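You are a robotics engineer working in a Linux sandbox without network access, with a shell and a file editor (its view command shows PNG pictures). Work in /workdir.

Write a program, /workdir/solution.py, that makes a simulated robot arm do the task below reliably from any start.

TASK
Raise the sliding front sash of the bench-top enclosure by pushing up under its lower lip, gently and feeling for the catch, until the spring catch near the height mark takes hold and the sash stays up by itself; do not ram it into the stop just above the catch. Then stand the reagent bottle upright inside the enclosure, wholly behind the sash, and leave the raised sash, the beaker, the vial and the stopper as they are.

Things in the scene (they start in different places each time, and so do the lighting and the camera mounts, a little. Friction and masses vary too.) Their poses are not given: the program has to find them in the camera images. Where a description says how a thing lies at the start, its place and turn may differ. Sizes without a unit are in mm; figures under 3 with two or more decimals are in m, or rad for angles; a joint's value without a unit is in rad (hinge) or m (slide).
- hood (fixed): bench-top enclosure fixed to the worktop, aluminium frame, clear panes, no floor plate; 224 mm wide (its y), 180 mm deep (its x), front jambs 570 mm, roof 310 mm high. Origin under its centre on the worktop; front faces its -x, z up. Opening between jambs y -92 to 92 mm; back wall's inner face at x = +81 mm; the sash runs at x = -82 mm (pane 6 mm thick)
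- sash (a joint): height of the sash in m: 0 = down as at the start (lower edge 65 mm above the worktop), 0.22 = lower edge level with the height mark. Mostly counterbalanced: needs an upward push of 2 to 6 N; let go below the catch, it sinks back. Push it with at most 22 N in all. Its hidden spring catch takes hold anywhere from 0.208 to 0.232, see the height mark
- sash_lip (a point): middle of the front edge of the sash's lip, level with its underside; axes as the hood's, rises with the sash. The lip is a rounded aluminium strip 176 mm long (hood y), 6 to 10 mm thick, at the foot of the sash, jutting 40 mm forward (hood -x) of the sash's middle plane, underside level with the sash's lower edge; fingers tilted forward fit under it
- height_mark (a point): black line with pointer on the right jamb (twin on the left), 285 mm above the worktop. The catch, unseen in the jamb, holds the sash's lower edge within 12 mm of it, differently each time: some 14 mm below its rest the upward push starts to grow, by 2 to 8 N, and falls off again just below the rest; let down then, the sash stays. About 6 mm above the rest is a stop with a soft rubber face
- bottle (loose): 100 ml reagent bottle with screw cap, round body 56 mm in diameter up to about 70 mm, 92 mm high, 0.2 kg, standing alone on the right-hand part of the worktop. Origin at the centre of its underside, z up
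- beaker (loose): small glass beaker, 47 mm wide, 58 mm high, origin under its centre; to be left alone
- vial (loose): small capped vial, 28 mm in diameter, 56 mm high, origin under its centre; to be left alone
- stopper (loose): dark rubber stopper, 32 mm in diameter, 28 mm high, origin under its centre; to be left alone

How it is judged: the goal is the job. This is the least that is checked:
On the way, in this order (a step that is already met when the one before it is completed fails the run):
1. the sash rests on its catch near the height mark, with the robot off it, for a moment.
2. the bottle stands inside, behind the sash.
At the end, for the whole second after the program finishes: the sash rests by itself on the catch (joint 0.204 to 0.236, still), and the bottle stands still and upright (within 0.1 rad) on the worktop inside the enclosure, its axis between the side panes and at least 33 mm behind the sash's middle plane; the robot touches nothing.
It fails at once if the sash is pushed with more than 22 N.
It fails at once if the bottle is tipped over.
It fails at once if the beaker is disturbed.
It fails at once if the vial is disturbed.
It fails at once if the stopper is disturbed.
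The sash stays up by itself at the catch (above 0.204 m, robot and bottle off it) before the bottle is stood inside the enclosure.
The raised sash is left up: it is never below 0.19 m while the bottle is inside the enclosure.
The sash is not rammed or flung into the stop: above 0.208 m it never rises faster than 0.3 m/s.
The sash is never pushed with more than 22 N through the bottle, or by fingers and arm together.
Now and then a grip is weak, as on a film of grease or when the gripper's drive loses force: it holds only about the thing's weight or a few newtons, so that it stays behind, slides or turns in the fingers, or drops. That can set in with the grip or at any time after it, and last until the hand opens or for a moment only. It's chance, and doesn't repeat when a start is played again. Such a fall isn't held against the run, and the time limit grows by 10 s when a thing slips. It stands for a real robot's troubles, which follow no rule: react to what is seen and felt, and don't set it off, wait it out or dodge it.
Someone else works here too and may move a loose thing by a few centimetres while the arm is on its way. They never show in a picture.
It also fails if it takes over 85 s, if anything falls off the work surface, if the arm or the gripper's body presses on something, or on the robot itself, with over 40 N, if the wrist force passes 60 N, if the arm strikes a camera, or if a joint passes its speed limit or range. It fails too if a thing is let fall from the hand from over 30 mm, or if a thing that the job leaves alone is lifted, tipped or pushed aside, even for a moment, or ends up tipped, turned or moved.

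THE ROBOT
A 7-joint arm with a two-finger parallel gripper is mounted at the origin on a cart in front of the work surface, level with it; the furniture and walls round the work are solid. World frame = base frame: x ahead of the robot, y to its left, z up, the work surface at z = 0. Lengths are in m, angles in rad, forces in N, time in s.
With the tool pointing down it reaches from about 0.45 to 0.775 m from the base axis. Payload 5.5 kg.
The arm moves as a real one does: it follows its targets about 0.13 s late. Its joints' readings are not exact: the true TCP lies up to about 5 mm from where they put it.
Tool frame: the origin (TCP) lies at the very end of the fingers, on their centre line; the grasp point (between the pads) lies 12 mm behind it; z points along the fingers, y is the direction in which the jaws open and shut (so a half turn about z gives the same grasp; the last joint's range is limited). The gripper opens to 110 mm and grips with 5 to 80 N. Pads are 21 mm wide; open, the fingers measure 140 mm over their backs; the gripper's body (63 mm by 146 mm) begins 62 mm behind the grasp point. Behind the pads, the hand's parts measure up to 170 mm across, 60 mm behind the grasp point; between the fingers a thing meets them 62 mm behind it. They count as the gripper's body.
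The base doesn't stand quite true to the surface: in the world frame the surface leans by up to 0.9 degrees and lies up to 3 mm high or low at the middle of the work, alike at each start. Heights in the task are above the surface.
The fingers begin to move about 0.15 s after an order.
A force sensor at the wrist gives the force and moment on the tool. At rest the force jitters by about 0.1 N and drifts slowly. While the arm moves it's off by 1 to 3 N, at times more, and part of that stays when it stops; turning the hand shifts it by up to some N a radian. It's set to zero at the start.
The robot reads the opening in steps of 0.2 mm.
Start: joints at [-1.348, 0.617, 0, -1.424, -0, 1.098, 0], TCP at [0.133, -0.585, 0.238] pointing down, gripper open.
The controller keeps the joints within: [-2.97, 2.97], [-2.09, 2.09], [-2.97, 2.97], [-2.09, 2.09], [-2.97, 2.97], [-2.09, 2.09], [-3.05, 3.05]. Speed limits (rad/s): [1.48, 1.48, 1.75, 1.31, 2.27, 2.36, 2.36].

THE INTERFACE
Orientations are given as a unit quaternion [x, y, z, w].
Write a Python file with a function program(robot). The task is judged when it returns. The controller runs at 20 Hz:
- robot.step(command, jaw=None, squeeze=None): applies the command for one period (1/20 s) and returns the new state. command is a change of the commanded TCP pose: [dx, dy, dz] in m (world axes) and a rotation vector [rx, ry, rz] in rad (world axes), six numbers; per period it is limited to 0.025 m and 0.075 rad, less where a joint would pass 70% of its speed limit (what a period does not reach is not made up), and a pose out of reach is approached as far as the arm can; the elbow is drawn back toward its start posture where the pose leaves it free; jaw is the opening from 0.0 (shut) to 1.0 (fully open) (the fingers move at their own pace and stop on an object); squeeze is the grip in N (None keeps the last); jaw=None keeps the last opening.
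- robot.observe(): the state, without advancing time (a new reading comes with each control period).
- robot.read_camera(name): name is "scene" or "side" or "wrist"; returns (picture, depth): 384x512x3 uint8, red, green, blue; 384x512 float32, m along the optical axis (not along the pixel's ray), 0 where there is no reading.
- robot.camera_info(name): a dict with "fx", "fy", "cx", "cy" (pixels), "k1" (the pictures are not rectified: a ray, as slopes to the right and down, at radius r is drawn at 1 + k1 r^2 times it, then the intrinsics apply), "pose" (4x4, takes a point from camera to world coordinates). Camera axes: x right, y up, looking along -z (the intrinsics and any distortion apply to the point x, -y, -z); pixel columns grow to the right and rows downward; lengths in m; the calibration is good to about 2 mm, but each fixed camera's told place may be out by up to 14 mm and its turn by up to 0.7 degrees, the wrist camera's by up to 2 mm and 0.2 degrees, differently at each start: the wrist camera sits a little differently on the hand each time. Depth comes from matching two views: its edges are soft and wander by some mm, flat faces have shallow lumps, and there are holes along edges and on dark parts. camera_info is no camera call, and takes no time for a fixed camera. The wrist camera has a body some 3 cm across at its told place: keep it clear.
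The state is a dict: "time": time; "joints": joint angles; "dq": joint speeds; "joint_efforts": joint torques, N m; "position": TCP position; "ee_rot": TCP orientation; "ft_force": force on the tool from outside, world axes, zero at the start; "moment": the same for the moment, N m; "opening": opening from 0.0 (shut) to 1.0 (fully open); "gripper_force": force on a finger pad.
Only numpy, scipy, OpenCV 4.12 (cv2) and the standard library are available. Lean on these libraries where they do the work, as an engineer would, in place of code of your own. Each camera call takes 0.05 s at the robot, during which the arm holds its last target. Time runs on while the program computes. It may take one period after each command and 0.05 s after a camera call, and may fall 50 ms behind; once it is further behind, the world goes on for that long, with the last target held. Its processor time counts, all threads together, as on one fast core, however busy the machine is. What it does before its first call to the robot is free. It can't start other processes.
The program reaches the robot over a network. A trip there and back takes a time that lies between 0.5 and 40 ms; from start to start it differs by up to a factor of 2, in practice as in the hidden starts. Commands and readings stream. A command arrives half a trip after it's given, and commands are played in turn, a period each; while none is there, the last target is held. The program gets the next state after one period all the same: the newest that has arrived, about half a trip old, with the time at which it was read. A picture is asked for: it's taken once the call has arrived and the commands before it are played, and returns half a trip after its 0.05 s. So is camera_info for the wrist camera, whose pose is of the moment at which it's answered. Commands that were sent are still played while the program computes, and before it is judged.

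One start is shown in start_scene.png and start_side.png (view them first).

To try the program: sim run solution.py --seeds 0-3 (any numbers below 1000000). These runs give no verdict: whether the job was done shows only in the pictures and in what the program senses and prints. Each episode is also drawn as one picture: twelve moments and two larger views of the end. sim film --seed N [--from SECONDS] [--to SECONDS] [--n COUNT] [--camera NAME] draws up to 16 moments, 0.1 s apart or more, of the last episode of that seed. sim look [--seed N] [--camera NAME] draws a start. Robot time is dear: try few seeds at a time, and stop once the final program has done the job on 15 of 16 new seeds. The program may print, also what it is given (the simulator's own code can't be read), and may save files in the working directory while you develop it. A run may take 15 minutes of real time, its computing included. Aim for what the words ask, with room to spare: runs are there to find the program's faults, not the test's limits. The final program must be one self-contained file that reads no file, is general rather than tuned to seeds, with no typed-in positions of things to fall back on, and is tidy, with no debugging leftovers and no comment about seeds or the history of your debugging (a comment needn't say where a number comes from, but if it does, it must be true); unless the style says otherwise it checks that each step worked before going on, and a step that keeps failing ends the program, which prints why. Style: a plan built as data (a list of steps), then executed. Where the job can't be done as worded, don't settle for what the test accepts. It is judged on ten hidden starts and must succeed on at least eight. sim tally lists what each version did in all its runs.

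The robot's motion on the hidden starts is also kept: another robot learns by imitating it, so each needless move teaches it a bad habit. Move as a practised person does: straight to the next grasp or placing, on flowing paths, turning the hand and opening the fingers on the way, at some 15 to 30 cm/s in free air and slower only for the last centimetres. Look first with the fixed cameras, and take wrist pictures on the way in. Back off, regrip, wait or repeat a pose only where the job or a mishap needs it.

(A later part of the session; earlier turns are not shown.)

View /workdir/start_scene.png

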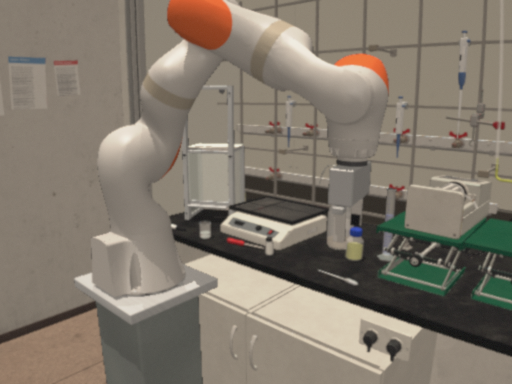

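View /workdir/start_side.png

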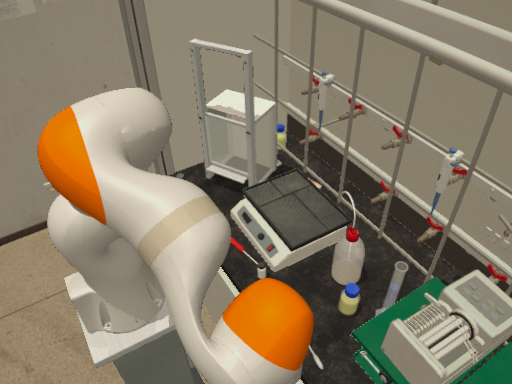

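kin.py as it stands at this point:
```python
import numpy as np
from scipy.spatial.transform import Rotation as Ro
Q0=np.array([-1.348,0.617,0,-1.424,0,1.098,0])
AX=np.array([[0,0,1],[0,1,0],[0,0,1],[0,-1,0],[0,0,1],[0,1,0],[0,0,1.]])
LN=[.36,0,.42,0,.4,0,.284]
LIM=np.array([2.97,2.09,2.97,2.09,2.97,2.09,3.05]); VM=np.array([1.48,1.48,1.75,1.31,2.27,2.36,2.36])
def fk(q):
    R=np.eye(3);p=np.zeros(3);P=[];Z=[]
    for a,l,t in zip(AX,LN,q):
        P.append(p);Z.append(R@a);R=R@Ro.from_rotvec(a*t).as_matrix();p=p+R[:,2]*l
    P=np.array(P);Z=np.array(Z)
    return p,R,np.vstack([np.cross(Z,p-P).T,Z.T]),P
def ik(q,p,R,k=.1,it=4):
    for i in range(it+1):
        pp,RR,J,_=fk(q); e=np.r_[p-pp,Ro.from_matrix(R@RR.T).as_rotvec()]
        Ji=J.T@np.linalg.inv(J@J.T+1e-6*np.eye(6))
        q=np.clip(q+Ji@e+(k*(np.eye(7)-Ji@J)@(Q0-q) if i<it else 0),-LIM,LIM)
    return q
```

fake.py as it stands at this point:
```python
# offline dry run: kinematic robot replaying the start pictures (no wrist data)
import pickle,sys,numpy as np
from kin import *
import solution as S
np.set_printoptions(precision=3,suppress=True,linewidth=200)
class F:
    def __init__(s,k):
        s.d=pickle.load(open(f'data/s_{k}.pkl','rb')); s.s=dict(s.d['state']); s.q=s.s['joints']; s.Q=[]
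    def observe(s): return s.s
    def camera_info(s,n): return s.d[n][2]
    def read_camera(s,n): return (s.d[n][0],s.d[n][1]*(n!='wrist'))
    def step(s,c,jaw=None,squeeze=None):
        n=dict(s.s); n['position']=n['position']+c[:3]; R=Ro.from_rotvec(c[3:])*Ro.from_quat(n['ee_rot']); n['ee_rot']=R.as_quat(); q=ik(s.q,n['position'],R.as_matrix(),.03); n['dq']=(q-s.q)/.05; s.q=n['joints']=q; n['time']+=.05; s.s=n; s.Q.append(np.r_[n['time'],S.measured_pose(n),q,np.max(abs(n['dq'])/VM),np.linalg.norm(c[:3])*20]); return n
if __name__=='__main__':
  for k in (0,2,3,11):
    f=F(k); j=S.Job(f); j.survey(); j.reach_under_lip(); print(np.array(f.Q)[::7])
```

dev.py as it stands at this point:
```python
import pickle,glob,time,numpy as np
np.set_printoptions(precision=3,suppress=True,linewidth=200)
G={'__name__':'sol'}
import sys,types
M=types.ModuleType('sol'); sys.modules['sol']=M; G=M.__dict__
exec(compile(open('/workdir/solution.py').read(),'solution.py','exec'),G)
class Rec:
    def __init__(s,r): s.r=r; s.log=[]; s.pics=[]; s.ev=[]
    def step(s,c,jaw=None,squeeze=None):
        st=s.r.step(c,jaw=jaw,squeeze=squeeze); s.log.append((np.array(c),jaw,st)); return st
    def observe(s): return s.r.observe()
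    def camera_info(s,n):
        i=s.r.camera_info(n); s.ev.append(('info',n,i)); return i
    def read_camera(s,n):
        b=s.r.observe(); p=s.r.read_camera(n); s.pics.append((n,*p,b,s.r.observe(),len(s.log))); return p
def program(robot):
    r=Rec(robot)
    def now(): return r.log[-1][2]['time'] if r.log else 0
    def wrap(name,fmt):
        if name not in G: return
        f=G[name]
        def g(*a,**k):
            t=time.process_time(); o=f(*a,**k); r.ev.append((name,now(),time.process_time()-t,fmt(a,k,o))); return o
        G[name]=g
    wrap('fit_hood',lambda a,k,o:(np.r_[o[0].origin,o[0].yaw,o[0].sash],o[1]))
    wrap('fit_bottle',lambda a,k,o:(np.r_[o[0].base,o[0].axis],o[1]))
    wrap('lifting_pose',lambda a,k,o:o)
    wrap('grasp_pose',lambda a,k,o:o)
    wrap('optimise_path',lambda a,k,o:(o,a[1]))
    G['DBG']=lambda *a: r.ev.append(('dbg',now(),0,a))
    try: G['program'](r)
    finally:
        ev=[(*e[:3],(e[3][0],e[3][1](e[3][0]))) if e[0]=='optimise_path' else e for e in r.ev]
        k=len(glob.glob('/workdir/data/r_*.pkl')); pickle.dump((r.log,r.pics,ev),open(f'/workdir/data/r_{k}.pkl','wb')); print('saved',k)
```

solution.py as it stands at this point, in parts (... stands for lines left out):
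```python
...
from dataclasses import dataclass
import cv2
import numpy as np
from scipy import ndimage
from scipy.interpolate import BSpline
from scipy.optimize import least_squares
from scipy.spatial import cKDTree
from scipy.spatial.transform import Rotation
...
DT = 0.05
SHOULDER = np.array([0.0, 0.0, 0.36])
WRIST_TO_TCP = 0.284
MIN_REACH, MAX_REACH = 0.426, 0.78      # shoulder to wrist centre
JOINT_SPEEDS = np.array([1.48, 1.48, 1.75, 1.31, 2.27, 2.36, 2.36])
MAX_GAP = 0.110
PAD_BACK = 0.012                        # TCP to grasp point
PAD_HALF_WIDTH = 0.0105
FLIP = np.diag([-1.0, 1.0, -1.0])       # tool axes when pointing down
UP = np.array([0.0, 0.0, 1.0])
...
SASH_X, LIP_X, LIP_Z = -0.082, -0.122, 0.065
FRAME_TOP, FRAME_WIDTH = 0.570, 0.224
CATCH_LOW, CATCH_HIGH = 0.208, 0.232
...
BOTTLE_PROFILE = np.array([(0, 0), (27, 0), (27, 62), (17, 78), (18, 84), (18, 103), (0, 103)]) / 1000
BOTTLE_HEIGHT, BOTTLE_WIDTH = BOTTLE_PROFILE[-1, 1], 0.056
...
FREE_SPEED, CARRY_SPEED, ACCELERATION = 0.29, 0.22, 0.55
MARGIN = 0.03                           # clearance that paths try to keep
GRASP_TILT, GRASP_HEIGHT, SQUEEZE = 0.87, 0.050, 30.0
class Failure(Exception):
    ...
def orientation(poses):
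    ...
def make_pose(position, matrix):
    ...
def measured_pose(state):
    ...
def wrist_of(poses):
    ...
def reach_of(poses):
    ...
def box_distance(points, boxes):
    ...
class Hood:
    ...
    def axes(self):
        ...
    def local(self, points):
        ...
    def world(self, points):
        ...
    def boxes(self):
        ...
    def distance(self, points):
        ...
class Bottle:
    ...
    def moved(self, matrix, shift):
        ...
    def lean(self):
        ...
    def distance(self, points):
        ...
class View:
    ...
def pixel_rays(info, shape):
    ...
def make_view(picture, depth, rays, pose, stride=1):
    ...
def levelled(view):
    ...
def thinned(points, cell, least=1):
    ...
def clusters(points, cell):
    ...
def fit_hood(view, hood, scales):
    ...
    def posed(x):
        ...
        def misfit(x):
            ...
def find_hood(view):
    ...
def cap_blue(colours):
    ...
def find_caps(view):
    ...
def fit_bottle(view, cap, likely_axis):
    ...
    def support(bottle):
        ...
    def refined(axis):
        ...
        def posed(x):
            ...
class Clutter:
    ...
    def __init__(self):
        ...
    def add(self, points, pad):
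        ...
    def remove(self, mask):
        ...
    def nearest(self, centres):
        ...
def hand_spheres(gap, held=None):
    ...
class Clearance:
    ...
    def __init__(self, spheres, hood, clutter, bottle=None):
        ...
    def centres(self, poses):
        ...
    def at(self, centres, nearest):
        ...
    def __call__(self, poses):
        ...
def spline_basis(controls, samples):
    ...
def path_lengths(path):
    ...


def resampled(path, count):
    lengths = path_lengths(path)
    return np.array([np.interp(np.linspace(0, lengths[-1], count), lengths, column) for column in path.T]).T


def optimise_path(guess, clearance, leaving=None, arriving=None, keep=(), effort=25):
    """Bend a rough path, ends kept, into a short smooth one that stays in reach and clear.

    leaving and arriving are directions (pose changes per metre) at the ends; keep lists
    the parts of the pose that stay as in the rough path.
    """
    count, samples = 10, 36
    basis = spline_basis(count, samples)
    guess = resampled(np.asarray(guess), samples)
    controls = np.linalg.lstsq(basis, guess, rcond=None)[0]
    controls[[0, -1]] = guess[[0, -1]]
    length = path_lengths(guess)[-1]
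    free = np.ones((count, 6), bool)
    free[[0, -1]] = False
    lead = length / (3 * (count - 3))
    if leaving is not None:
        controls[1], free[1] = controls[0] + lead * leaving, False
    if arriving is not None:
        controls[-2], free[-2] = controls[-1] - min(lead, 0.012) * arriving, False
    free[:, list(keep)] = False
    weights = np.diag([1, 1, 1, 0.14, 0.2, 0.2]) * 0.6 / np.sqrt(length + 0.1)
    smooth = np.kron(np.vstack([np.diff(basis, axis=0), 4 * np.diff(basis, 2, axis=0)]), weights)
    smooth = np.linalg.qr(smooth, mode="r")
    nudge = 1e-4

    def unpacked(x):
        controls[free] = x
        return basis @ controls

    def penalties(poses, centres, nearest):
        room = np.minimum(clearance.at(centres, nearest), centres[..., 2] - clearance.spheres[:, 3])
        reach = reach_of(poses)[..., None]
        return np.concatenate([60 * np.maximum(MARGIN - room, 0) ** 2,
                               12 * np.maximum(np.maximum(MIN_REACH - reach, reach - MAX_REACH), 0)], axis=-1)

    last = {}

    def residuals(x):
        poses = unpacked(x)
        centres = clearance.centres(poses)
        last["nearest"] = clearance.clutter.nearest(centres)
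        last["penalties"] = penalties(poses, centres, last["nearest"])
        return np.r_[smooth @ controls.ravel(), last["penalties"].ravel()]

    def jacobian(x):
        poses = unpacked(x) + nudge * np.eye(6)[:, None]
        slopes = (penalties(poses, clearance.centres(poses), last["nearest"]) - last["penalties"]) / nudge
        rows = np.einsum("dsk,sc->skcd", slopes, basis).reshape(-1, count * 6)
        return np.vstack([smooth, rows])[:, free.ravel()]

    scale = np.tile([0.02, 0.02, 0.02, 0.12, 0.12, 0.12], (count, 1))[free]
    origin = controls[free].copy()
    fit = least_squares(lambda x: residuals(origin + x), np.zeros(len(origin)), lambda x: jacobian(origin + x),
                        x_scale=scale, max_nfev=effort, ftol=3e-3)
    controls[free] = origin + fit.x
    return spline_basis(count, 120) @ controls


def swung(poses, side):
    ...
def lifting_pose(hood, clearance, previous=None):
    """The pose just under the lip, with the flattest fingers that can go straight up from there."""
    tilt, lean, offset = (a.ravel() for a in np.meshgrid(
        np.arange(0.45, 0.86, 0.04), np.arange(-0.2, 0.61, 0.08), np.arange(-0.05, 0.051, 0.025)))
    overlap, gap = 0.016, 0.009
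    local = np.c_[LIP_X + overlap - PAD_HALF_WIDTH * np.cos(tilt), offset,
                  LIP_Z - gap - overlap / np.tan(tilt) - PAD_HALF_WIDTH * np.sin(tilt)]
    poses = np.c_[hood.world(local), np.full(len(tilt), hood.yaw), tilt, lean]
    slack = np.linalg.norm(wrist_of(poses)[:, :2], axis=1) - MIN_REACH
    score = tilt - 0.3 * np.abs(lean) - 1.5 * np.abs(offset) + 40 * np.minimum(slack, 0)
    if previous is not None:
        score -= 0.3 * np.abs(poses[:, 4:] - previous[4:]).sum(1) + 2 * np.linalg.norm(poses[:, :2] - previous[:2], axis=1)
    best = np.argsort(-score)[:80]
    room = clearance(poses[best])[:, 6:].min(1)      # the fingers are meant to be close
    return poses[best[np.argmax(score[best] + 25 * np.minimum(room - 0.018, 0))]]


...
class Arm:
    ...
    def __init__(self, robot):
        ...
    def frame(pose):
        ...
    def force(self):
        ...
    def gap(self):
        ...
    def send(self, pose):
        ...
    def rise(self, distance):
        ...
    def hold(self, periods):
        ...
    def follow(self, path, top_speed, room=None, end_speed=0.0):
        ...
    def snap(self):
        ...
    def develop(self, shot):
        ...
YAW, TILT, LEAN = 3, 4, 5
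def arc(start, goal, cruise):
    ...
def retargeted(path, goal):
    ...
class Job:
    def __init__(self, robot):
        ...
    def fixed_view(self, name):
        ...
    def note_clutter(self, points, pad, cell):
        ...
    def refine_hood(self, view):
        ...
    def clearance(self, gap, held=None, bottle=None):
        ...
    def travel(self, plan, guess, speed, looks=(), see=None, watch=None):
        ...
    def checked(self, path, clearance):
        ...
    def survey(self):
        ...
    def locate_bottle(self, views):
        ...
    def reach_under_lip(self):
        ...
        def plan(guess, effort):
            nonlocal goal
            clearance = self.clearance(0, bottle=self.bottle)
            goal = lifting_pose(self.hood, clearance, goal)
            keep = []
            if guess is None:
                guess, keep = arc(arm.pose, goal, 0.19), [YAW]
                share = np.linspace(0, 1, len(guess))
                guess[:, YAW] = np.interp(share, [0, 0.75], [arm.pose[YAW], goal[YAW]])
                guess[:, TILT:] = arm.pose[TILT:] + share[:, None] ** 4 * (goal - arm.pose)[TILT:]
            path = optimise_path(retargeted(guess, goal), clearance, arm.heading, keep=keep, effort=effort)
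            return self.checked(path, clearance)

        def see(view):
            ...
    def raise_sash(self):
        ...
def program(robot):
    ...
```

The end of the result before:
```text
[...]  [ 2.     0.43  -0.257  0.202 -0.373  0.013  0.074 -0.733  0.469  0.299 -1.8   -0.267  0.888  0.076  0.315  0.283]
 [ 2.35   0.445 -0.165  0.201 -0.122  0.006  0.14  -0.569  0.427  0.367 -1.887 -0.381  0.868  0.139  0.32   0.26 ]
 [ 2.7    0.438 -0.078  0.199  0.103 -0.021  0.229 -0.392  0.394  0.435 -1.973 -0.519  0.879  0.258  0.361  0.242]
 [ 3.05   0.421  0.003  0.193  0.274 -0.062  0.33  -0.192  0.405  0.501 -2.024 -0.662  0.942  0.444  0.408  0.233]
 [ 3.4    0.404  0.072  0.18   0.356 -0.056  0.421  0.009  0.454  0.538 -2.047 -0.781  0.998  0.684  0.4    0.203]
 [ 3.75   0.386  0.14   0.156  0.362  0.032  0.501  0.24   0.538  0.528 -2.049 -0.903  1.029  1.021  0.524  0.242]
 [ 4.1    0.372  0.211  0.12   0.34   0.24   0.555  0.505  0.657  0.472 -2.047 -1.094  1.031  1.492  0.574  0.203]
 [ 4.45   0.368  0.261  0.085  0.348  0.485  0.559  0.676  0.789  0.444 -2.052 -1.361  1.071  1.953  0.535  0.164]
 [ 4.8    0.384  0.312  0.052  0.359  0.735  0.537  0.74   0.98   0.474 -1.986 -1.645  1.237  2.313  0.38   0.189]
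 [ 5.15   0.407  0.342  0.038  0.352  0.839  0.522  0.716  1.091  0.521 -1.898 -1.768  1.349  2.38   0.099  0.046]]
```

```bash
cd /workdir; cat > t3.py <<'E'
import pickle; from kin import *
np.set_printoptions(precision=3,suppress=True,linewidth=200)
log,pics=pickle.load(open('data/p1.pkl','rb'))
M=np.array([s['joints'] for _,_,s in log]); T=np.array([s['time'] for _,_,s in log])
for i in range(4,len(M)-1,9):
    J=fk(M[i])[2]; n=np.linalg.svd(J)[2][-1]; n*=np.sign(n[0]); dq=(M[i+1]-M[i-1])/2
    print(round(T[i],2),'null motion/step %.4f'%(n@dq),'pull %.3f'%(n@(Q0-M[i])),n,n*(Q0-M[i]), np.linalg.svd(J)[1][-1].round(3))
E
python3 t3.py
```

```text
0.24 null motion/step 0.0001 pull -0.000 [ 0.46  -0.001 -0.696  0.     0.453 -0.    -0.314] [-0.001 -0.     0.002  0.     0.001 -0.    -0.002] 0.205
0.69 null motion/step 0.0010 pull -0.006 [ 0.467 -0.012 -0.678  0.     0.461 -0.006 -0.329] [-0.012 -0.     0.031  0.     0.01  -0.001 -0.033] 0.214
1.14 null motion/step 0.0028 pull -0.035 [ 0.466 -0.035 -0.637 -0.     0.49  -0.007 -0.369] [-0.026 -0.002  0.091 -0.     0.013 -0.002 -0.108] 0.227
1.59 null motion/step 0.0048 pull -0.113 [ 0.429 -0.068 -0.562 -0.     0.549  0.005 -0.441] [-0.019 -0.006  0.171 -0.    -0.011  0.003 -0.251] 0.221
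2.04 null motion/step 0.0033 pull -0.253 [ 0.35  -0.102 -0.456 -0.     0.619  0.02  -0.525] [ 0.009 -0.008  0.235 -0.    -0.057  0.014 -0.446] 0.194
2.49 null motion/step 0.0032 pull -0.372 [ 0.287 -0.119 -0.379 -0.     0.657  0.026 -0.572] [ 0.025 -0.006  0.249 -0.    -0.082  0.019 -0.576] 0.188
2.94 null motion/step 0.0001 pull -0.391 [ 0.282 -0.12  -0.373 -0.     0.659  0.027 -0.576] [ 0.025 -0.006  0.249 -0.    -0.089  0.02  -0.59 ] 0.187
3.6 null motion/step 0.0028 pull -0.400 [ 0.279 -0.12  -0.369 -0.     0.661  0.028 -0.577] [ 0.023 -0.005  0.248 -0.    -0.091  0.021 -0.595] 0.188
4.05 null motion/step 0.0025 pull -0.475 [ 0.246 -0.121 -0.331  0.     0.678  0.029 -0.595] [ 0.004 -0.002  0.238  0.    -0.102  0.022 -0.635] 0.189
4.5 null motion/step 0.0007 pull -0.576 [ 0.189 -0.12  -0.265  0.     0.701  0.026 -0.623] [-0.019  0.004  0.215  0.    -0.107  0.022 -0.692] 0.195
4.95 null motion/step 0.0000 pull -0.658 [ 0.134 -0.113 -0.2   -0.     0.716  0.02  -0.645] [-0.031  0.012  0.181 -0.    -0.096  0.017 -0.741] 0.206
5.4 null motion/step 0.0003 pull -0.714 [ 0.099 -0.104 -0.156  0.     0.722  0.015 -0.658] [-0.035  0.018  0.153  0.    -0.085  0.014 -0.778] 0.217
5.85 null motion/step 0.0006 pull -0.738 [ 0.084 -0.099 -0.138 -0.     0.724  0.013 -0.664] [-0.035  0.02   0.139 -0.    -0.078  0.012 -0.797] 0.223
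6.3 null motion/step -0.0000 pull -0.740 [ 0.083 -0.098 -0.137 -0.     0.724  0.013 -0.664] [-0.035  0.02   0.139 -0.    -0.078  0.012 -0.798] 0.223
6.75 null motion/step -0.0000 pull -0.740 [ 0.083 -0.098 -0.137  0.     0.724  0.013 -0.664] [-0.035  0.02   0.139  0.    -0.078  0.012 -0.798] 0.223
7.2 null motion/step 0.0000 pull -0.740 [ 0.083 -0.098 -0.137 -0.     0.724  0.013 -0.664] [-0.035  0.02   0.139 -0.    -0.078  0.012 -0.798] 0.223
7.92 null motion/step 0.0000 pull -0.751 [ 0.079 -0.092 -0.129 -0.     0.724  0.013 -0.667] [-0.034  0.019  0.13  -0.    -0.083  0.012 -0.795] 0.222
8.37 null motion/step -0.0009 pull -0.826 [ 0.047 -0.047 -0.073  0.     0.72   0.01  -0.687] [-0.022  0.008  0.07   0.    -0.118  0.01  -0.774] 0.211
8.82 null motion/step 0.0072 pull 0.904 [ 0.023 -0.018 -0.034 -0.    -0.699  0.006  0.714] [-0.013  0.002  0.029 -0.     0.164  0.007  0.715] 0.188
9.27 null motion/step 0.0141 pull 0.882 [ 0.127 -0.065 -0.171 -0.    -0.653  0.032  0.723] [-0.086  0.003  0.119 -0.     0.201  0.04   0.605] 0.16
9.72 null motion/step 0.0175 pull 0.732 [ 0.223 -0.07  -0.284 -0.    -0.603  0.055  0.706] [-0.185 -0.001  0.144 -0.     0.223  0.071  0.481] 0.139
10.17 null motion/step 0.0150 pull 0.566 [ 0.26  -0.056 -0.323  0.    -0.584  0.058  0.693] [-0.243 -0.003  0.123  0.     0.217  0.076  0.396] 0.131
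10.62 null motion/step 0.0004 pull 0.485 [ 0.257 -0.051 -0.318 -0.    -0.588  0.05   0.694] [-0.246 -0.003  0.113 -0.     0.195  0.066  0.361] 0.132
11.07 null motion/step -0.0000 pull 0.485 [ 0.257 -0.051 -0.318 -0.    -0.588  0.05   0.694] [-0.246 -0.003  0.113 -0.     0.195  0.066  0.36 ] 0.132
11.52 null motion/step -0.0000 pull 0.485 [ 0.257 -0.051 -0.318 -0.    -0.588  0.05   0.694] [-0.246 -0.003  0.113 -0.     0.195  0.066  0.36 ] 0.132
11.97 null motion/step 0.0000 pull 0.485 [ 0.257 -0.051 -0.318 -0.    -0.588  0.05   0.694] [-0.246 -0.003  0.113 -0.     0.195  0.066  0.36 ] 0.132
12.68 null motion/step 0.0133 pull 0.433 [ 0.259 -0.047 -0.32  -0.    -0.588  0.047  0.693] [-0.254 -0.003  0.105 -0.     0.186  0.062  0.337] 0.132
13.12 null motion/step 0.0126 pull 0.321 [ 0.28  -0.032 -0.343 -0.    -0.576  0.053  0.684] [-0.308 -0.002  0.073 -0.     0.199  0.07   0.289] 0.126
13.58 null motion/step 0.0126 pull 0.202 [ 0.302 -0.004 -0.367 -0.    -0.562  0.07   0.673] [-0.389 -0.     0.01  -0.     0.248  0.092  0.242] 0.115
14.02 null motion/step 0.0105 pull 0.128 [ 0.295  0.032 -0.36   0.    -0.564  0.09   0.675] [-0.449  0.002 -0.074  0.     0.325  0.117  0.206] 0.102
14.48 null motion/step 0.0160 pull 0.168 [ 0.231  0.062 -0.291  0.    -0.602  0.096  0.698] [-0.407  0.002 -0.132  0.     0.42   0.121  0.164] 0.094
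14.92 null motion/step 0.0157 pull 0.306 [ 0.127  0.059 -0.169 -0.    -0.656  0.069  0.719] [-0.25  -0.002 -0.112 -0.     0.493  0.083  0.092] 0.095
15.38 null motion/step 0.0174 pull 0.330 [ 0.065  0.039 -0.09  -0.    -0.683  0.039  0.72 ] [-0.134 -0.003 -0.069 -0.     0.486  0.045  0.004] 0.107
15.82 null motion/step 0.0150 pull 0.214 [ 0.053  0.033 -0.073  0.    -0.688  0.028  0.718] [-0.109 -0.002 -0.057  0.     0.423  0.033 -0.073] 0.119
16.27 null motion/step 0.0128 pull 0.104 [ 0.046  0.03  -0.065  0.    -0.691  0.022  0.718] [-0.096 -0.002 -0.051  0.     0.365  0.026 -0.137] 0.13
17.04 null motion/step 0.0113 pull 0.050 [ 0.028  0.02  -0.039  0.    -0.698  0.013  0.714] [-0.058 -0.002 -0.033  0.     0.33   0.014 -0.202] 0.141
17.49 null motion/step -0.0128 pull -0.134 [ 0.03   0.031 -0.048 -0.     0.717  0.018 -0.694] [-0.067 -0.005 -0.046 -0.    -0.342  0.019  0.307] 0.16
17.94 null motion/step -0.0147 pull -0.196 [ 0.073  0.113 -0.133  0.     0.726  0.059 -0.659] [-0.166 -0.031 -0.147  0.    -0.336  0.054  0.43 ] 0.187
18.39 null motion/step -0.0156 pull -0.175 [ 0.09   0.175 -0.183 -0.     0.722  0.079 -0.632] [-0.208 -0.06  -0.215 -0.    -0.294  0.063  0.538] 0.212
18.84 null motion/step -0.0035 pull -0.116 [ 0.095  0.191 -0.197 -0.     0.719  0.074 -0.627] [-0.221 -0.066 -0.233 -0.    -0.249  0.056  0.597] 0.224
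19.29 null motion/step 0.0000 pull -0.112 [ 0.096  0.191 -0.197  0.     0.719  0.073 -0.627] [-0.221 -0.066 -0.233  0.    -0.247  0.056  0.599] 0.224
```

```bash
cd /workdir; python3 - <<'E'
s=open('kin.py').read()
s=s[:s.index('def ik')]+'''def ik(q,p,R,k=.04,W=np.array([0,0,1,0,1,0,0.]),cap=.02):
    for i in range(3):
        pp,RR,J,_=fk(q); e=np.r_[p-pp,Ro.from_matrix(R@RR.T).as_rotvec()]
        if i==0 and np.linalg.norm(e)<1e-5: return q
        Ji=J.T@np.linalg.inv(J@J.T+1e-6*np.eye(6))
        n=k*(np.eye(7)-Ji@J)@(W*(Q0-q))*(i==0); n*=min(1,cap/(np.linalg.norm(n)+1e-12))
        q=np.clip(q+Ji@e+n,-LIM,LIM)
    return q
'''
open('kin.py','w').write(s)
E
sed -i 's/R.as_matrix(),.03)/R.as_matrix())/' fake.py
cat > t3.py <<'E'
import pickle; from kin import *
np.set_printoptions(precision=3,suppress=True,linewidth=200)
log,pics=pickle.load(open('data/p1.pkl','rb'))
M=np.array([s['joints'] for _,_,s in log])
for w in (0,1):
  for k in (.03,.04,.05,.07):
   for cap in (.016,.05):
    q=Q0.copy();Q=[]
    for p,qq,s in log: q=ik(q,p,Ro.from_quat(qq).as_matrix(),k,np.array([0,w,1,w,1,w,0.]),cap);Q.append(q)
    print(w,k,cap,np.abs(np.array(Q)[:-3]-M[3:]).max(0))
E
python3 t3.py; OMP_NUM_THREADS=1 python3 fake.py | awk 'NR%2==1'
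```

```text
0 0.03 0.016 [0.14  0.198 0.18  0.004 0.839 0.145 0.839]
0 0.03 0.05 [0.14  0.128 0.18  0.004 0.826 0.097 0.836]
0 0.04 0.016 [0.054 0.091 0.089 0.004 0.386 0.053 0.406]
0 0.04 0.05 [0.054 0.035 0.067 0.004 0.365 0.025 0.385]
0 0.05 0.016 [0.034 0.051 0.051 0.004 0.248 0.027 0.26 ]
0 0.05 0.05 [0.034 0.024 0.05  0.004 0.18  0.008 0.188]
0 0.07 0.016 [0.051 0.027 0.072 0.004 0.149 0.011 0.142]
0 0.07 0.05 [0.051 0.066 0.072 0.004 0.267 0.016 0.236]
1 0.03 0.016 [0.065 0.097 0.094 0.004 0.406 0.057 0.428]
1 0.03 0.05 [0.065 0.068 0.081 0.004 0.396 0.04  0.418]
1 0.04 0.016 [0.048 0.053 0.06  0.004 0.256 0.028 0.269]
1 0.04 0.05 [0.033 0.021 0.041 0.004 0.183 0.007 0.192]
1 0.05 0.016 [0.046 0.049 0.058 0.004 0.243 0.026 0.255]
1 0.05 0.05 [0.039 0.034 0.058 0.004 0.161 0.012 0.158]
1 0.07 0.016 [0.06  0.045 0.085 0.004 0.227 0.023 0.238]
1 0.07 0.05 [0.073 0.073 0.091 0.004 0.307 0.024 0.321]
[[ 0.25   0.134 -0.584  0.237 -1.345  0.002  0.    -1.346  0.616  0.001 -1.426 -0.001  1.098 -0.     0.022  0.027]
 [ 0.95   0.254 -0.503  0.219 -1.05   0.014  0.008 -1.155  0.557  0.078 -1.579 -0.058  0.994 -0.008  0.274  0.29 ]
 [ 1.65   0.4   -0.363  0.2   -0.62   0.042  0.03  -0.843  0.523  0.158 -1.699 -0.136  0.885 -0.003  0.324  0.29 ]
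 [ 2.35   0.49  -0.184  0.188 -0.157  0.096  0.092 -0.471  0.481  0.196 -1.818 -0.245  0.757  0.03   0.398  0.29 ]
 [ 3.05   0.498  0.012  0.165  0.293  0.175  0.225  0.042  0.437  0.111 -1.996 -0.475  0.553  0.252  0.594  0.246]
 [ 3.75   0.476  0.126  0.126  0.352  0.258  0.343  0.625  0.535 -0.187 -2.051 -0.689  0.444  0.777  0.55   0.156]
 [ 4.45   0.458  0.215  0.075  0.335  0.447  0.404  1.201  0.798 -0.569 -2.049 -0.734  0.25   1.28   0.553  0.131]
 [ 5.15   0.468  0.3    0.036  0.349  0.788  0.373  1.675  1.28  -0.925 -2.003 -0.379 -0.054  1.535  0.346  0.111]
[[ 0.25   0.134 -0.585  0.237 -1.345  0.002  0.    -1.346  0.616  0.001 -1.425 -0.001  1.098 -0.     0.022  0.027]
 [ 0.95   0.26  -0.513  0.216 -1.025  0.007  0.005 -1.157  0.588  0.082 -1.537 -0.059  1.012 -0.032  0.269  0.29 ]
 [ 1.65   0.41  -0.379  0.197 -0.564  0.027  0.024 -0.855  0.571  0.164 -1.631 -0.136  0.92  -0.073  0.312  0.29 ]
 [ 2.35   0.506 -0.202  0.19  -0.084  0.081  0.086 -0.503  0.522  0.205 -1.742 -0.232  0.799 -0.087  0.367  0.29 ]
 [ 3.05   0.528 -0.002  0.18   0.415  0.19   0.236 -0.034  0.443  0.142 -1.939 -0.438  0.55   0.045  0.594  0.278]
 [ 3.75   0.507  0.11   0.156  0.553  0.266  0.386  0.56   0.48  -0.194 -2.044 -0.707  0.396  0.528  0.549  0.124]
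 [ 4.45   0.479  0.188  0.115  0.525  0.358  0.518  1.122  0.698 -0.547 -2.048 -0.786  0.337  1.026  0.543  0.148]
 [ 5.15   0.447  0.268  0.047  0.545  0.623  0.603  1.651  1.18  -0.862 -2.027 -0.547  0.114  1.437  0.515  0.16 ]
[[ 0.267  0.134 -0.585  0.237 -1.345  0.002  0.    -1.346  0.616  0.001 -1.425 -0.001  1.098 -0.001  0.021  0.027]
 [ 0.967  0.261 -0.514  0.217 -0.985  0.008 -0.001 -1.167  0.589  0.093 -1.532 -0.059  1.015 -0.074  0.253  0.29 ]
 [ 1.667  0.414 -0.383  0.197 -0.478  0.027 -0.002 -0.889  0.587  0.191 -1.605 -0.12   0.936 -0.182  0.274  0.29 ]
 [ 2.367  0.516 -0.21   0.189  0.038  0.075  0.001 -0.601  0.569  0.27  -1.674 -0.153  0.852 -0.317  0.279  0.29 ]
 [ 3.067  0.546 -0.011  0.174  0.565  0.171  0.015 -0.336  0.547  0.352 -1.791 -0.15   0.686 -0.5    0.267  0.29 ]
 [ 3.767  0.513  0.175  0.11   0.666  0.36   0.001  0.011  0.602  0.301 -1.983 -0.087  0.249 -0.352  0.414  0.288]
 [ 4.467  0.509  0.281  0.034  0.667  0.671 -0.184 -0.168  0.967  0.58  -2.011 -0.213 -0.232 -0.441  0.206  0.067]
[[ 0.25   0.134 -0.584  0.237 -1.345  0.002 -0.    -1.346  0.616  0.001 -1.426 -0.001  1.098 -0.     0.026  0.027]
 [ 0.95   0.25  -0.496  0.221 -1.058  0.01   0.005 -1.159  0.539  0.078 -1.602 -0.053  0.992 -0.005  0.271  0.29 ]
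 [ 1.65   0.386 -0.348  0.205 -0.616  0.018  0.033 -0.842  0.489  0.165 -1.738 -0.139  0.904  0.004  0.344  0.29 ]
 [ 2.35   0.445 -0.165  0.201 -0.122  0.006  0.14  -0.438  0.411  0.204 -1.887 -0.294  0.849  0.066  0.426  0.26 ]
 [ 3.05   0.421  0.003  0.193  0.274 -0.062  0.33   0.067  0.37   0.19  -2.024 -0.53   0.881  0.33   0.526  0.233]
 [ 3.75   0.387  0.14   0.157  0.362  0.031  0.5    0.584  0.481  0.106 -2.049 -0.707  0.894  0.859  0.547  0.225]
 [ 4.45   0.368  0.255  0.089  0.346  0.456  0.56   1.166  0.721 -0.161 -2.053 -1.01   0.726  1.721  0.55   0.16 ]
 [ 5.15   0.405  0.34   0.039  0.352  0.834  0.523  1.527  1.062 -0.457 -1.904 -1.189  0.602  2.295  0.138  0.068]
```

```bash
cd /workdir; sed -i 's/k=.04,W=np.array(\[0,0,1,0,1,0,0.\]),cap=.02/k=.043,W=np.array([0,1,1,1,1,1,0.]),cap=.06/' kin.py
sed -i 's/score = tilt - 0.3 \* np.abs(lean) - 1.5 \* np.abs(offset)/score = -2 * (0.85 - tilt) ** 2 - 0.35 * np.abs(lean) - 0.8 * np.abs(offset)/' base.py
sed -i 's/share\[:, None\] \*\* 4/share[:, None] ** 2.5/; s/np.interp(share, \[0, 0.75\]/np.interp(share, [0, 0.85]/' job.py; cat base.py job.py > solution.py
cat > show.py <<'E'
import pickle,sys,glob,numpy as np,cv2
import solution as S
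np.set_printoptions(precision=4,suppress=True,linewidth=220)
def load(k): return pickle.load(open(f'data/r_{k}.pkl','rb'))
def plot(series,t,H=220,W=1500):
    ims=[]
    for name,ys in series:
        ys=np.atleast_2d(np.array(ys).T).T if np.ndim(ys)>1 else np.array(ys)[:,None]
        im=np.full((H,W,3),255,np.uint8); lo,hi=ys.min(),ys.max()+1e-9
        X=(t-t[0])/(t[-1]-t[0])*(W-70)+60
        for s in range(int(t[0])+1,int(t[-1])+1):
            x=int((s-t[0])/(t[-1]-t[0])*(W-70)+60); im[:,x]=220; cv2.putText(im,str(s),(x,H-3),0,.4,(0,0,0))
        for v in np.linspace(lo,hi,5):
            y=int(H-15-(v-lo)/(hi-lo)*(H-30)); im[y]=220; cv2.putText(im,'%.3f'%v,(0,y),0,.4,(0,0,0))
        for y,c in zip(ys.T,[(0,0,255),(0,160,0),(255,0,0),(0,0,0),(200,0,200),(0,160,200),(160,160,0)]):
            cv2.polylines(im,[np.c_[X,H-15-(y-lo)/(hi-lo)*(H-30)].astype(np.int32)],False,c,1,cv2.LINE_AA)
        cv2.putText(im,name,(70,14),0,.5,(0,0,0)); ims.append(im)
    return np.vstack(ims)
def events(k):
    for e in load(k)[2]:
        if e[0]=='info': continue
        if e[0]=='optimise_path':
            p,c=e[3]; i=c.min(1).argmin(); print(f'{e[1]:.2f} path cpu {e[2]:.3f} len {S.path_lengths(p)[-1]:.3f} room {c.min():.4f}@{i}/{c[i].argmin()} reach {S.reach_of(p).min():.4f}',p[-1])
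        else: print(f'{e[1]:.2f} {e[0]} cpu {e[2]:.3f}',e[3])
if __name__=='__main__':
    k=sys.argv[1]; log,pics,ev=load(k); events(k)
    g=lambda n:np.array([l[2][n] for l in log]); t=g('time'); P=g('position')
    v=np.r_[0,np.linalg.norm(np.diff(P,axis=0),axis=1)/np.maximum(np.diff(t),1e-3)]
    m=(t>=float(sys.argv[2]))&(t<=float(sys.argv[3])) if len(sys.argv)>2 else t>-1
    cv2.imwrite('a.png',plot([('force',g('ft_force')[m]),('z',P[m,2]),('speed',v[m].clip(0,.5)),('joints',g('joints')[m]),('gap mm, grip',np.c_[g('opening')*110,g('gripper_force')][m])],t[m]))
    w=[p[1][...,::-1] for p in pics if p[0]=='wrist']
    if w:
        w=[cv2.resize(x,None,fx=.75,fy=.75) for x in w]; w+=[w[0]*0]*(-len(w)%4); cv2.imwrite('b.png',np.vstack([np.hstack(w[i:i+4]) for i in range(0,len(w),4)]))
E
sim run dev.py --seeds 0; python3 show.py 0
```

```text
seed 0: ran (11.07 s, 0.38 s of it while the program computed)
  peaks (forces smoothed over 0.04 s; joint_speed as a share of its limit): {'wrist_N': 17.36, 'joint_speed': 0.69}
  printed:
    saved 0
seed 0 drawn, picture: /workdir/pics/film_15_0.png
1 run
0.00 fit_hood cpu 0.035 (array([0.5903, 0.3286, 0.0014, 0.354 , 0.    ]), 461)
0.00 lifting_pose cpu 0.024 [0.4754 0.3128 0.0345 0.354  0.81   0.36  ]
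0.00 path cpu 0.396 len 1.143 room 0.0062@119/1 reach 0.4259 [0.4754 0.3128 0.0345 0.354  0.81   0.36  ]
2.49 fit_hood cpu 0.000 (array([0.5903, 0.3286, 0.0014, 0.354 , 0.    ]), 0)
3.81 fit_hood cpu 0.004 (array([0.5903, 0.3286, 0.0014, 0.354 , 0.    ]), 0)
4.72 fit_hood cpu 0.016 (array([0.5947, 0.3292, 0.0011, 0.3532, 0.    ]), 311)
4.78 lifting_pose cpu 0.024 [0.4798 0.3135 0.0343 0.3532 0.81   0.36  ]
4.78 path cpu 0.136 len 0.110 room 0.0062@119/1 reach 0.4267 [0.4798 0.3135 0.0343 0.3532 0.81   0.36  ]
```

View /workdir/a.png

View /workdir/b.png

View /workdir/pics/film_15_0.png

```bash
cd /workdir; python3 - <<'E'
from show import *
log,pics,ev=load(0)
c=np.cumsum([l[0][:3] for l in log],0)+pics[0][3]['position']
for i,l in enumerate(log):
    s=l[2]
    if s['time']>5.3: print(round(s['time'],3),'%.4f'%c[i,2],(s['position']-c[i])*1000,s['ft_force'].round(1))
for p in pics: print(p[0],p[3]['time'],p[4]['time'],log[p[5]-1][2]['time'],log[min(p[5],len(log)-1)][2]['time'])
E
```

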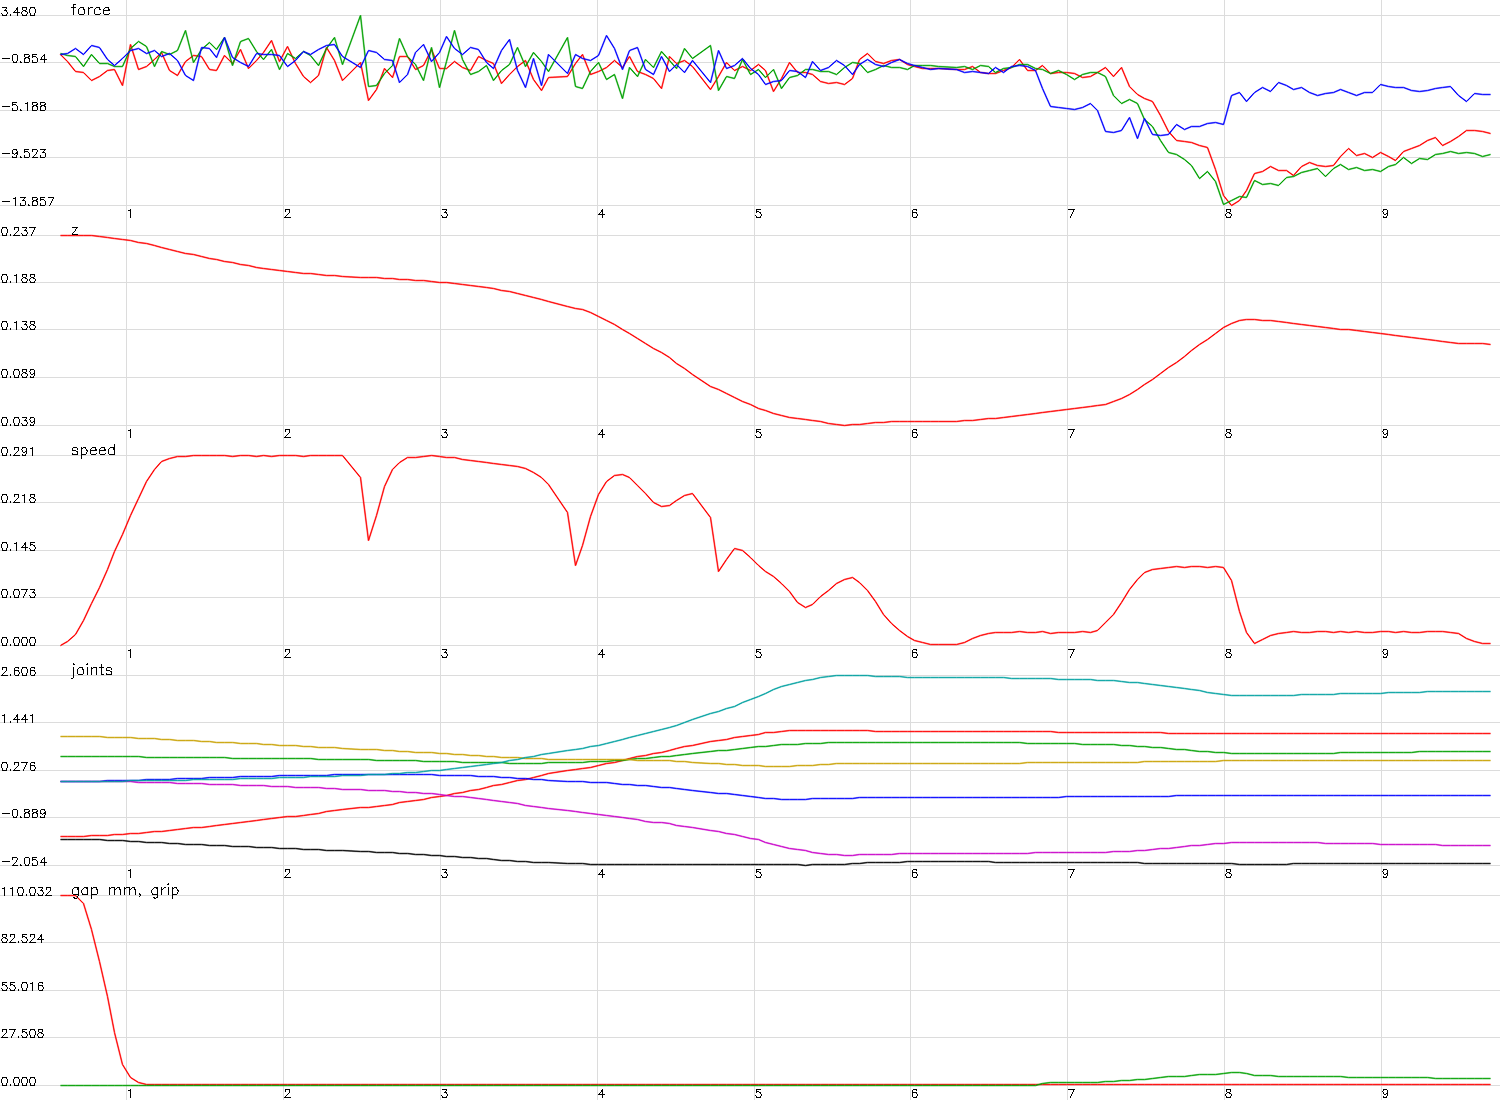

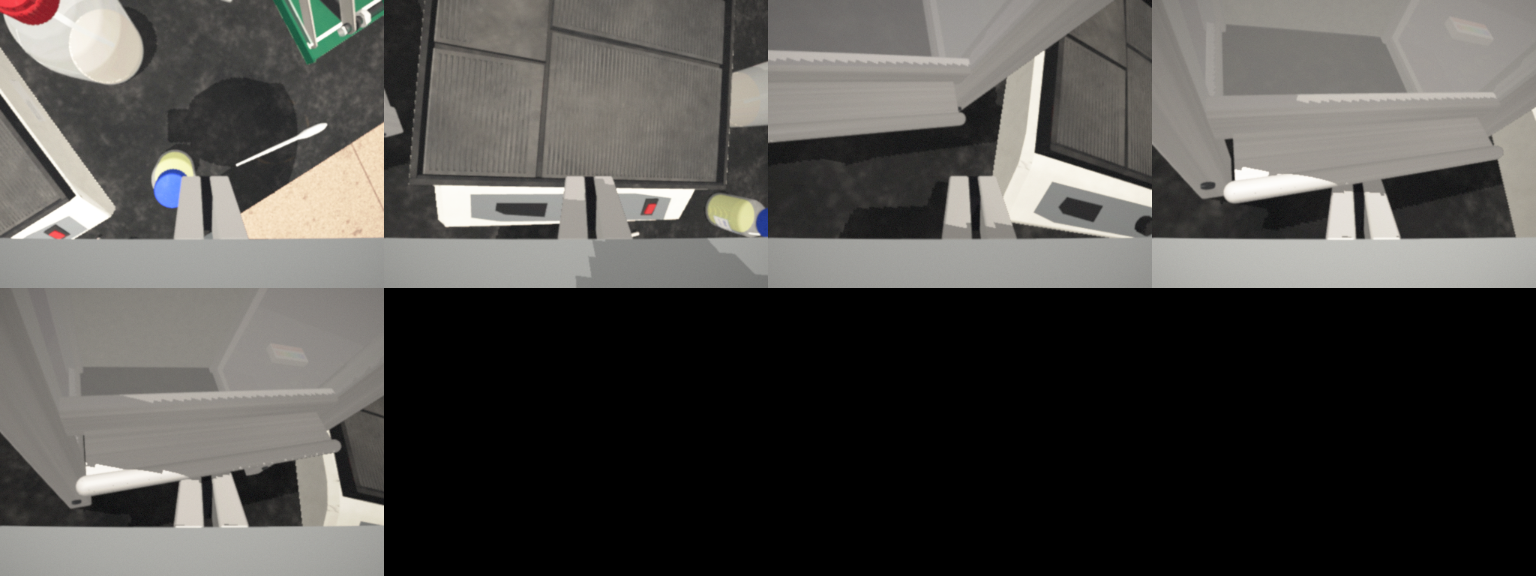

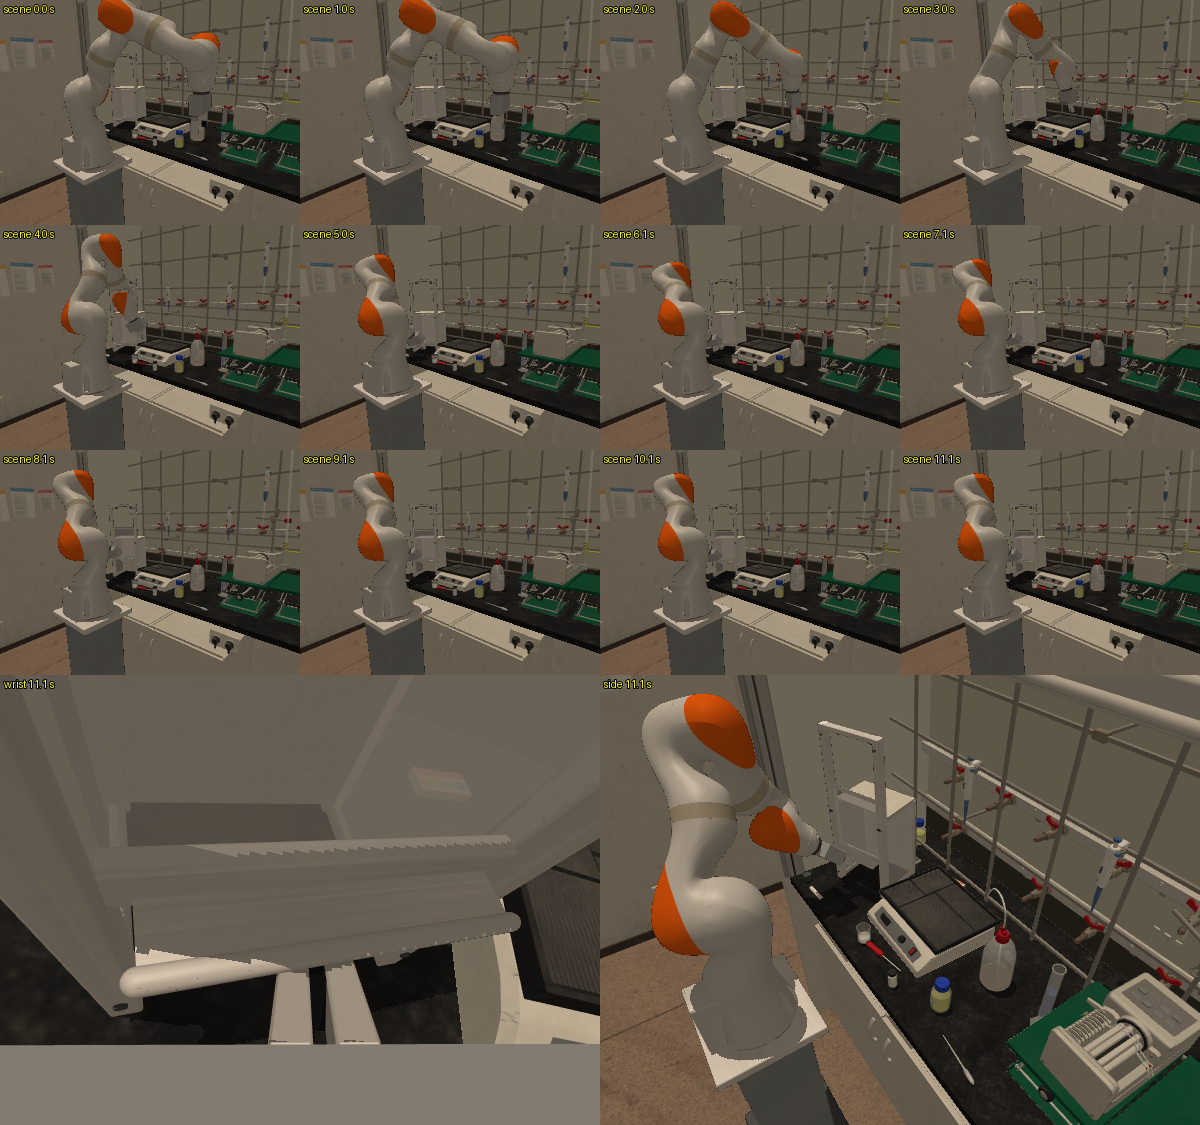

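```text
5.325 0.0323 [  0.7214 -22.4026  12.4419] [-1.8 -1.5 -2.2]
5.375 0.0308 [ -1.0231 -23.5785  12.69  ] [-1.9 -1.5 -0.7]
5.425 0.0297 [ -3.5272 -24.2395  12.4323] [-2.6 -1.7 -1.6]
5.475 0.0295 [ -6.2288 -24.5374  11.2472] [-2.8 -1.7 -1.3]
5.525 0.0302 [ -8.4439 -24.1169   9.3784] [-2.7 -2.  -0.7]
5.575 0.0312 [ -9.0116 -22.9118   7.6629] [-2.8 -1.3 -1.1]
5.625 0.0323 [ -8.2672 -21.2888   6.6531] [-2.3 -0.8 -1.9]
5.675 0.0332 [ -6.8348 -19.6008   6.2548] [-0.5 -0.9 -1.1]
5.725 0.0337 [ -4.7086 -17.7634   6.5415] [-0.  -1.8 -0.6]
5.775 0.0340 [ -2.7005 -16.3104   7.0878] [-0.8 -1.5 -1. ]
5.825 0.0343 [ -1.4842 -15.3204   7.4465] [-0.9 -1.1 -1.2]
5.875 0.0343 [ -0.2697 -14.5259   7.9171] [-0.7 -1.3 -0.8]
5.925 0.0343 [  0.662  -14.0638   8.2983] [-0.6 -1.3 -0.5]
5.975 0.0343 [  1.1371 -13.7133   8.4858] [-1.  -1.5 -1. ]
6.025 0.0343 [  1.341  -13.4766   8.5698] [-1.3 -1.1 -1.1]
6.075 0.0343 [  1.503  -13.415    8.6384] [-1.4 -1.1 -1.3]
6.125 0.0343 [  1.5405 -13.3781   8.6467] [-1.4 -1.2 -1.5]
6.175 0.0343 [  1.5534 -13.3553   8.6333] [-1.4 -1.2 -1.4]
6.292 0.0353 [  1.5904 -13.3508   7.663 ] [-1.4 -1.3 -1.5]
6.342 0.0363 [  1.583  -13.265    6.8542] [-1.5 -1.2 -1.7]
6.392 0.0373 [  1.5597 -13.3089   6.3235] [-1.2 -1.4 -1.7]
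6.442 0.0383 [  1.5886 -13.3491   6.0623] [-1.7 -1.1 -1.8]
6.492 0.0393 [  1.5759 -13.3012   5.9368] [-1.8 -1.2 -1.8]
6.542 0.0403 [  1.6298 -13.3867   5.9004] [-1.8 -1.8 -1.3]
6.592 0.0413 [  1.607  -13.3291   5.8764] [-1.6 -1.4 -1.8]
6.642 0.0423 [  1.5954 -13.323    5.8514] [-1.3 -1.3 -1.2]
6.692 0.0433 [  1.594  -13.3084   5.8491] [-0.6 -1.1 -1.1]
6.742 0.0443 [  1.6118 -13.337    5.8411] [-1.6 -1.1 -1.2]
6.792 0.0453 [  1.5896 -13.3127   5.824 ] [-1.6 -1.4 -1.6]
6.842 0.0463 [  1.597  -13.3031   5.8326] [-1.1 -1.5 -3.2]
6.892 0.0473 [  1.4791 -13.3169   5.6864] [-1.9 -1.8 -4.9]
6.942 0.0483 [  1.4498 -13.3712   5.6483] [-1.8 -1.6 -5. ]
6.992 0.0493 [  1.4132 -13.3751   5.6269] [-1.8 -2.  -5. ]
7.042 0.0503 [  1.4249 -13.4016   5.6158] [-1.9 -2.4 -5.2]
7.092 0.0513 [  1.4237 -13.3564   5.6331] [-2.2 -1.9 -5. ]
7.142 0.0533 [  1.4237 -13.3717   4.6178] [-2.1 -1.8 -4.6]
7.192 0.0563 [  1.4042 -13.3866   2.7658] [-1.7 -1.8 -5.3]
7.242 0.0603 [  1.4268 -13.4375   0.4509] [-1.3 -2.1 -7.2]
7.292 0.0653 [  1.3674 -13.5409  -2.1926] [-2.1 -3.9 -7.3]
7.342 0.0713 [  1.2927 -13.4772  -4.9604] [-1.3 -4.6 -7.1]
7.392 0.0773 [  1.3702 -13.5834  -6.7131] [-3.1 -4.3 -5.9]
7.442 0.0833 [  1.3523 -13.6036  -7.6968] [-3.7 -4.6 -7.8]
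7.492 0.0893 [  1.3857 -13.653   -8.1735] [-4.1 -6.  -5.9]
7.542 0.0953 [  1.3641 -13.6675  -8.4285] [-4.4 -6.7 -7.4]
7.592 0.1013 [  1.3176 -13.6896  -8.5742] [-5.7 -8.  -7.5]
7.642 0.1073 [  1.3317 -13.7344  -8.6255] [-7.2 -9.  -7.4]
7.692 0.1133 [  1.3611 -13.8426  -8.6462] [-8.  -9.3 -6.5]
7.742 0.1193 [  1.3468 -13.8843  -8.6858] [-8.  -9.7 -7. ]
7.792 0.1253 [  1.3326 -13.9845  -8.7042] [ -8.1 -10.3  -6.7]
7.842 0.1313 [  1.339  -14.0093  -8.7065] [ -8.5 -11.5  -6.7]
7.892 0.1373 [  1.3113 -13.9785  -8.751 ] [ -8.6 -10.8  -6.4]
7.942 0.1433 [  1.2851 -14.016   -8.7675] [-10.6 -11.7  -6.3]
7.992 0.1425 [  1.2714 -14.0698  -2.0065] [-13.  -13.8  -6.5]
8.042 0.1417 [  1.317  -14.1163   3.7071] [-13.9 -13.4  -3.8]
8.092 0.1409 [  1.2902 -14.1564   7.0928] [-13.5 -13.1  -3.6]
8.142 0.1401 [  1.2767 -14.1934   8.8352] [-12.5 -13.2  -4.4]
8.192 0.1391 [  1.3266 -14.2192   9.939 ] [-11.  -11.6  -3.6]
8.242 0.1381 [  1.3415 -14.1783  10.5312] [-10.8 -12.   -3.2]
8.292 0.1371 [  1.3481 -14.1452  10.842 ] [-10.3 -11.9  -3.5]
8.342 0.1361 [  1.3292 -14.1256  10.9809] [-10.7 -12.1  -2.7]
8.392 0.1351 [  1.292  -14.0691  11.0585] [-10.7 -11.4  -2.9]
8.442 0.1341 [  1.2871 -14.0766  11.0562] [-11.2 -11.2  -3.4]
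8.492 0.1331 [  1.3329 -14.0876  11.1144] [-10.4 -10.9  -3.1]
8.542 0.1321 [  1.3256 -14.0316  11.1331] [-10.  -10.7  -3.6]
8.592 0.1311 [  1.2899 -14.0257  11.121 ] [-10.2 -10.6  -3.9]
8.642 0.1301 [  1.2959 -14.0223  11.1124] [-10.3 -11.2  -3.7]
8.692 0.1291 [  1.3248 -14.0438  11.1381] [-10.3 -10.5  -3.6]
8.742 0.1281 [  1.3192 -14.0234  11.1274] [ -9.4 -10.2  -3.3]
8.792 0.1271 [  1.3659 -14.0931  11.1572] [ -8.7 -10.6  -3.6]
8.842 0.1261 [  1.3512 -14.0845  11.1498] [ -9.3 -10.4  -3.8]
8.892 0.1251 [  1.35   -14.0458  11.156 ] [ -9.2 -10.7  -3.6]
8.942 0.1241 [  1.3705 -14.0569  11.1754] [ -9.5 -10.6  -3.5]
8.992 0.1231 [  1.3452 -14.0357  11.1487] [ -9.1 -10.8  -2.9]
9.042 0.1221 [  1.3032 -13.9683  11.131 ] [ -9.4 -10.3  -3.1]
9.092 0.1211 [  1.3129 -13.944   11.1585] [ -9.8 -10.1  -3.1]
9.142 0.1201 [  1.3031 -13.9262  11.1469] [-9.  -9.5 -3.1]
9.192 0.1191 [  1.3564 -13.9635  11.1729] [ -8.7 -10.   -3.4]
9.242 0.1181 [  1.3738 -14.0048  11.1901] [-8.4 -9.6 -3.5]
9.292 0.1171 [  1.3642 -13.9807  11.1852] [-8.  -9.7 -3.4]
9.342 0.1161 [  1.3376 -13.9283  11.1773] [-7.7 -9.2 -3.3]
9.392 0.1151 [  1.3443 -13.9184  11.1695] [-8.5 -9.2 -3.2]
9.442 0.1151 [  1.3577 -13.9632  10.1864] [-8. -9. -3.]
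9.492 0.1151 [  1.3417 -13.9265   9.3434] [-7.6 -9.1 -3.9]
9.542 0.1151 [  1.3751 -13.9571   8.8559] [-7.  -9.1 -4.4]
9.592 0.1151 [  1.3586 -13.9482   8.5929] [-7.1 -9.2 -3.7]
9.642 0.1151 [  1.3665 -13.9289   8.4705] [-7.1 -9.4 -3.8]
9.692 0.1151 [  1.3614 -13.949    8.3951] [-7.4 -9.2 -3.8]
side 0.0083 0.075 9.6917 0.575
scene 0.1583 0.225 9.6917 0.575
wrist 2.375 2.4417 2.375 2.4917
wrist 3.6917 3.7583 3.6917 3.8083
wrist 4.6083 4.675 4.6083 4.725
wrist 6.175 6.2417 6.175 6.2917
wrist 9.6917 9.7583 9.6917 9.6917
```

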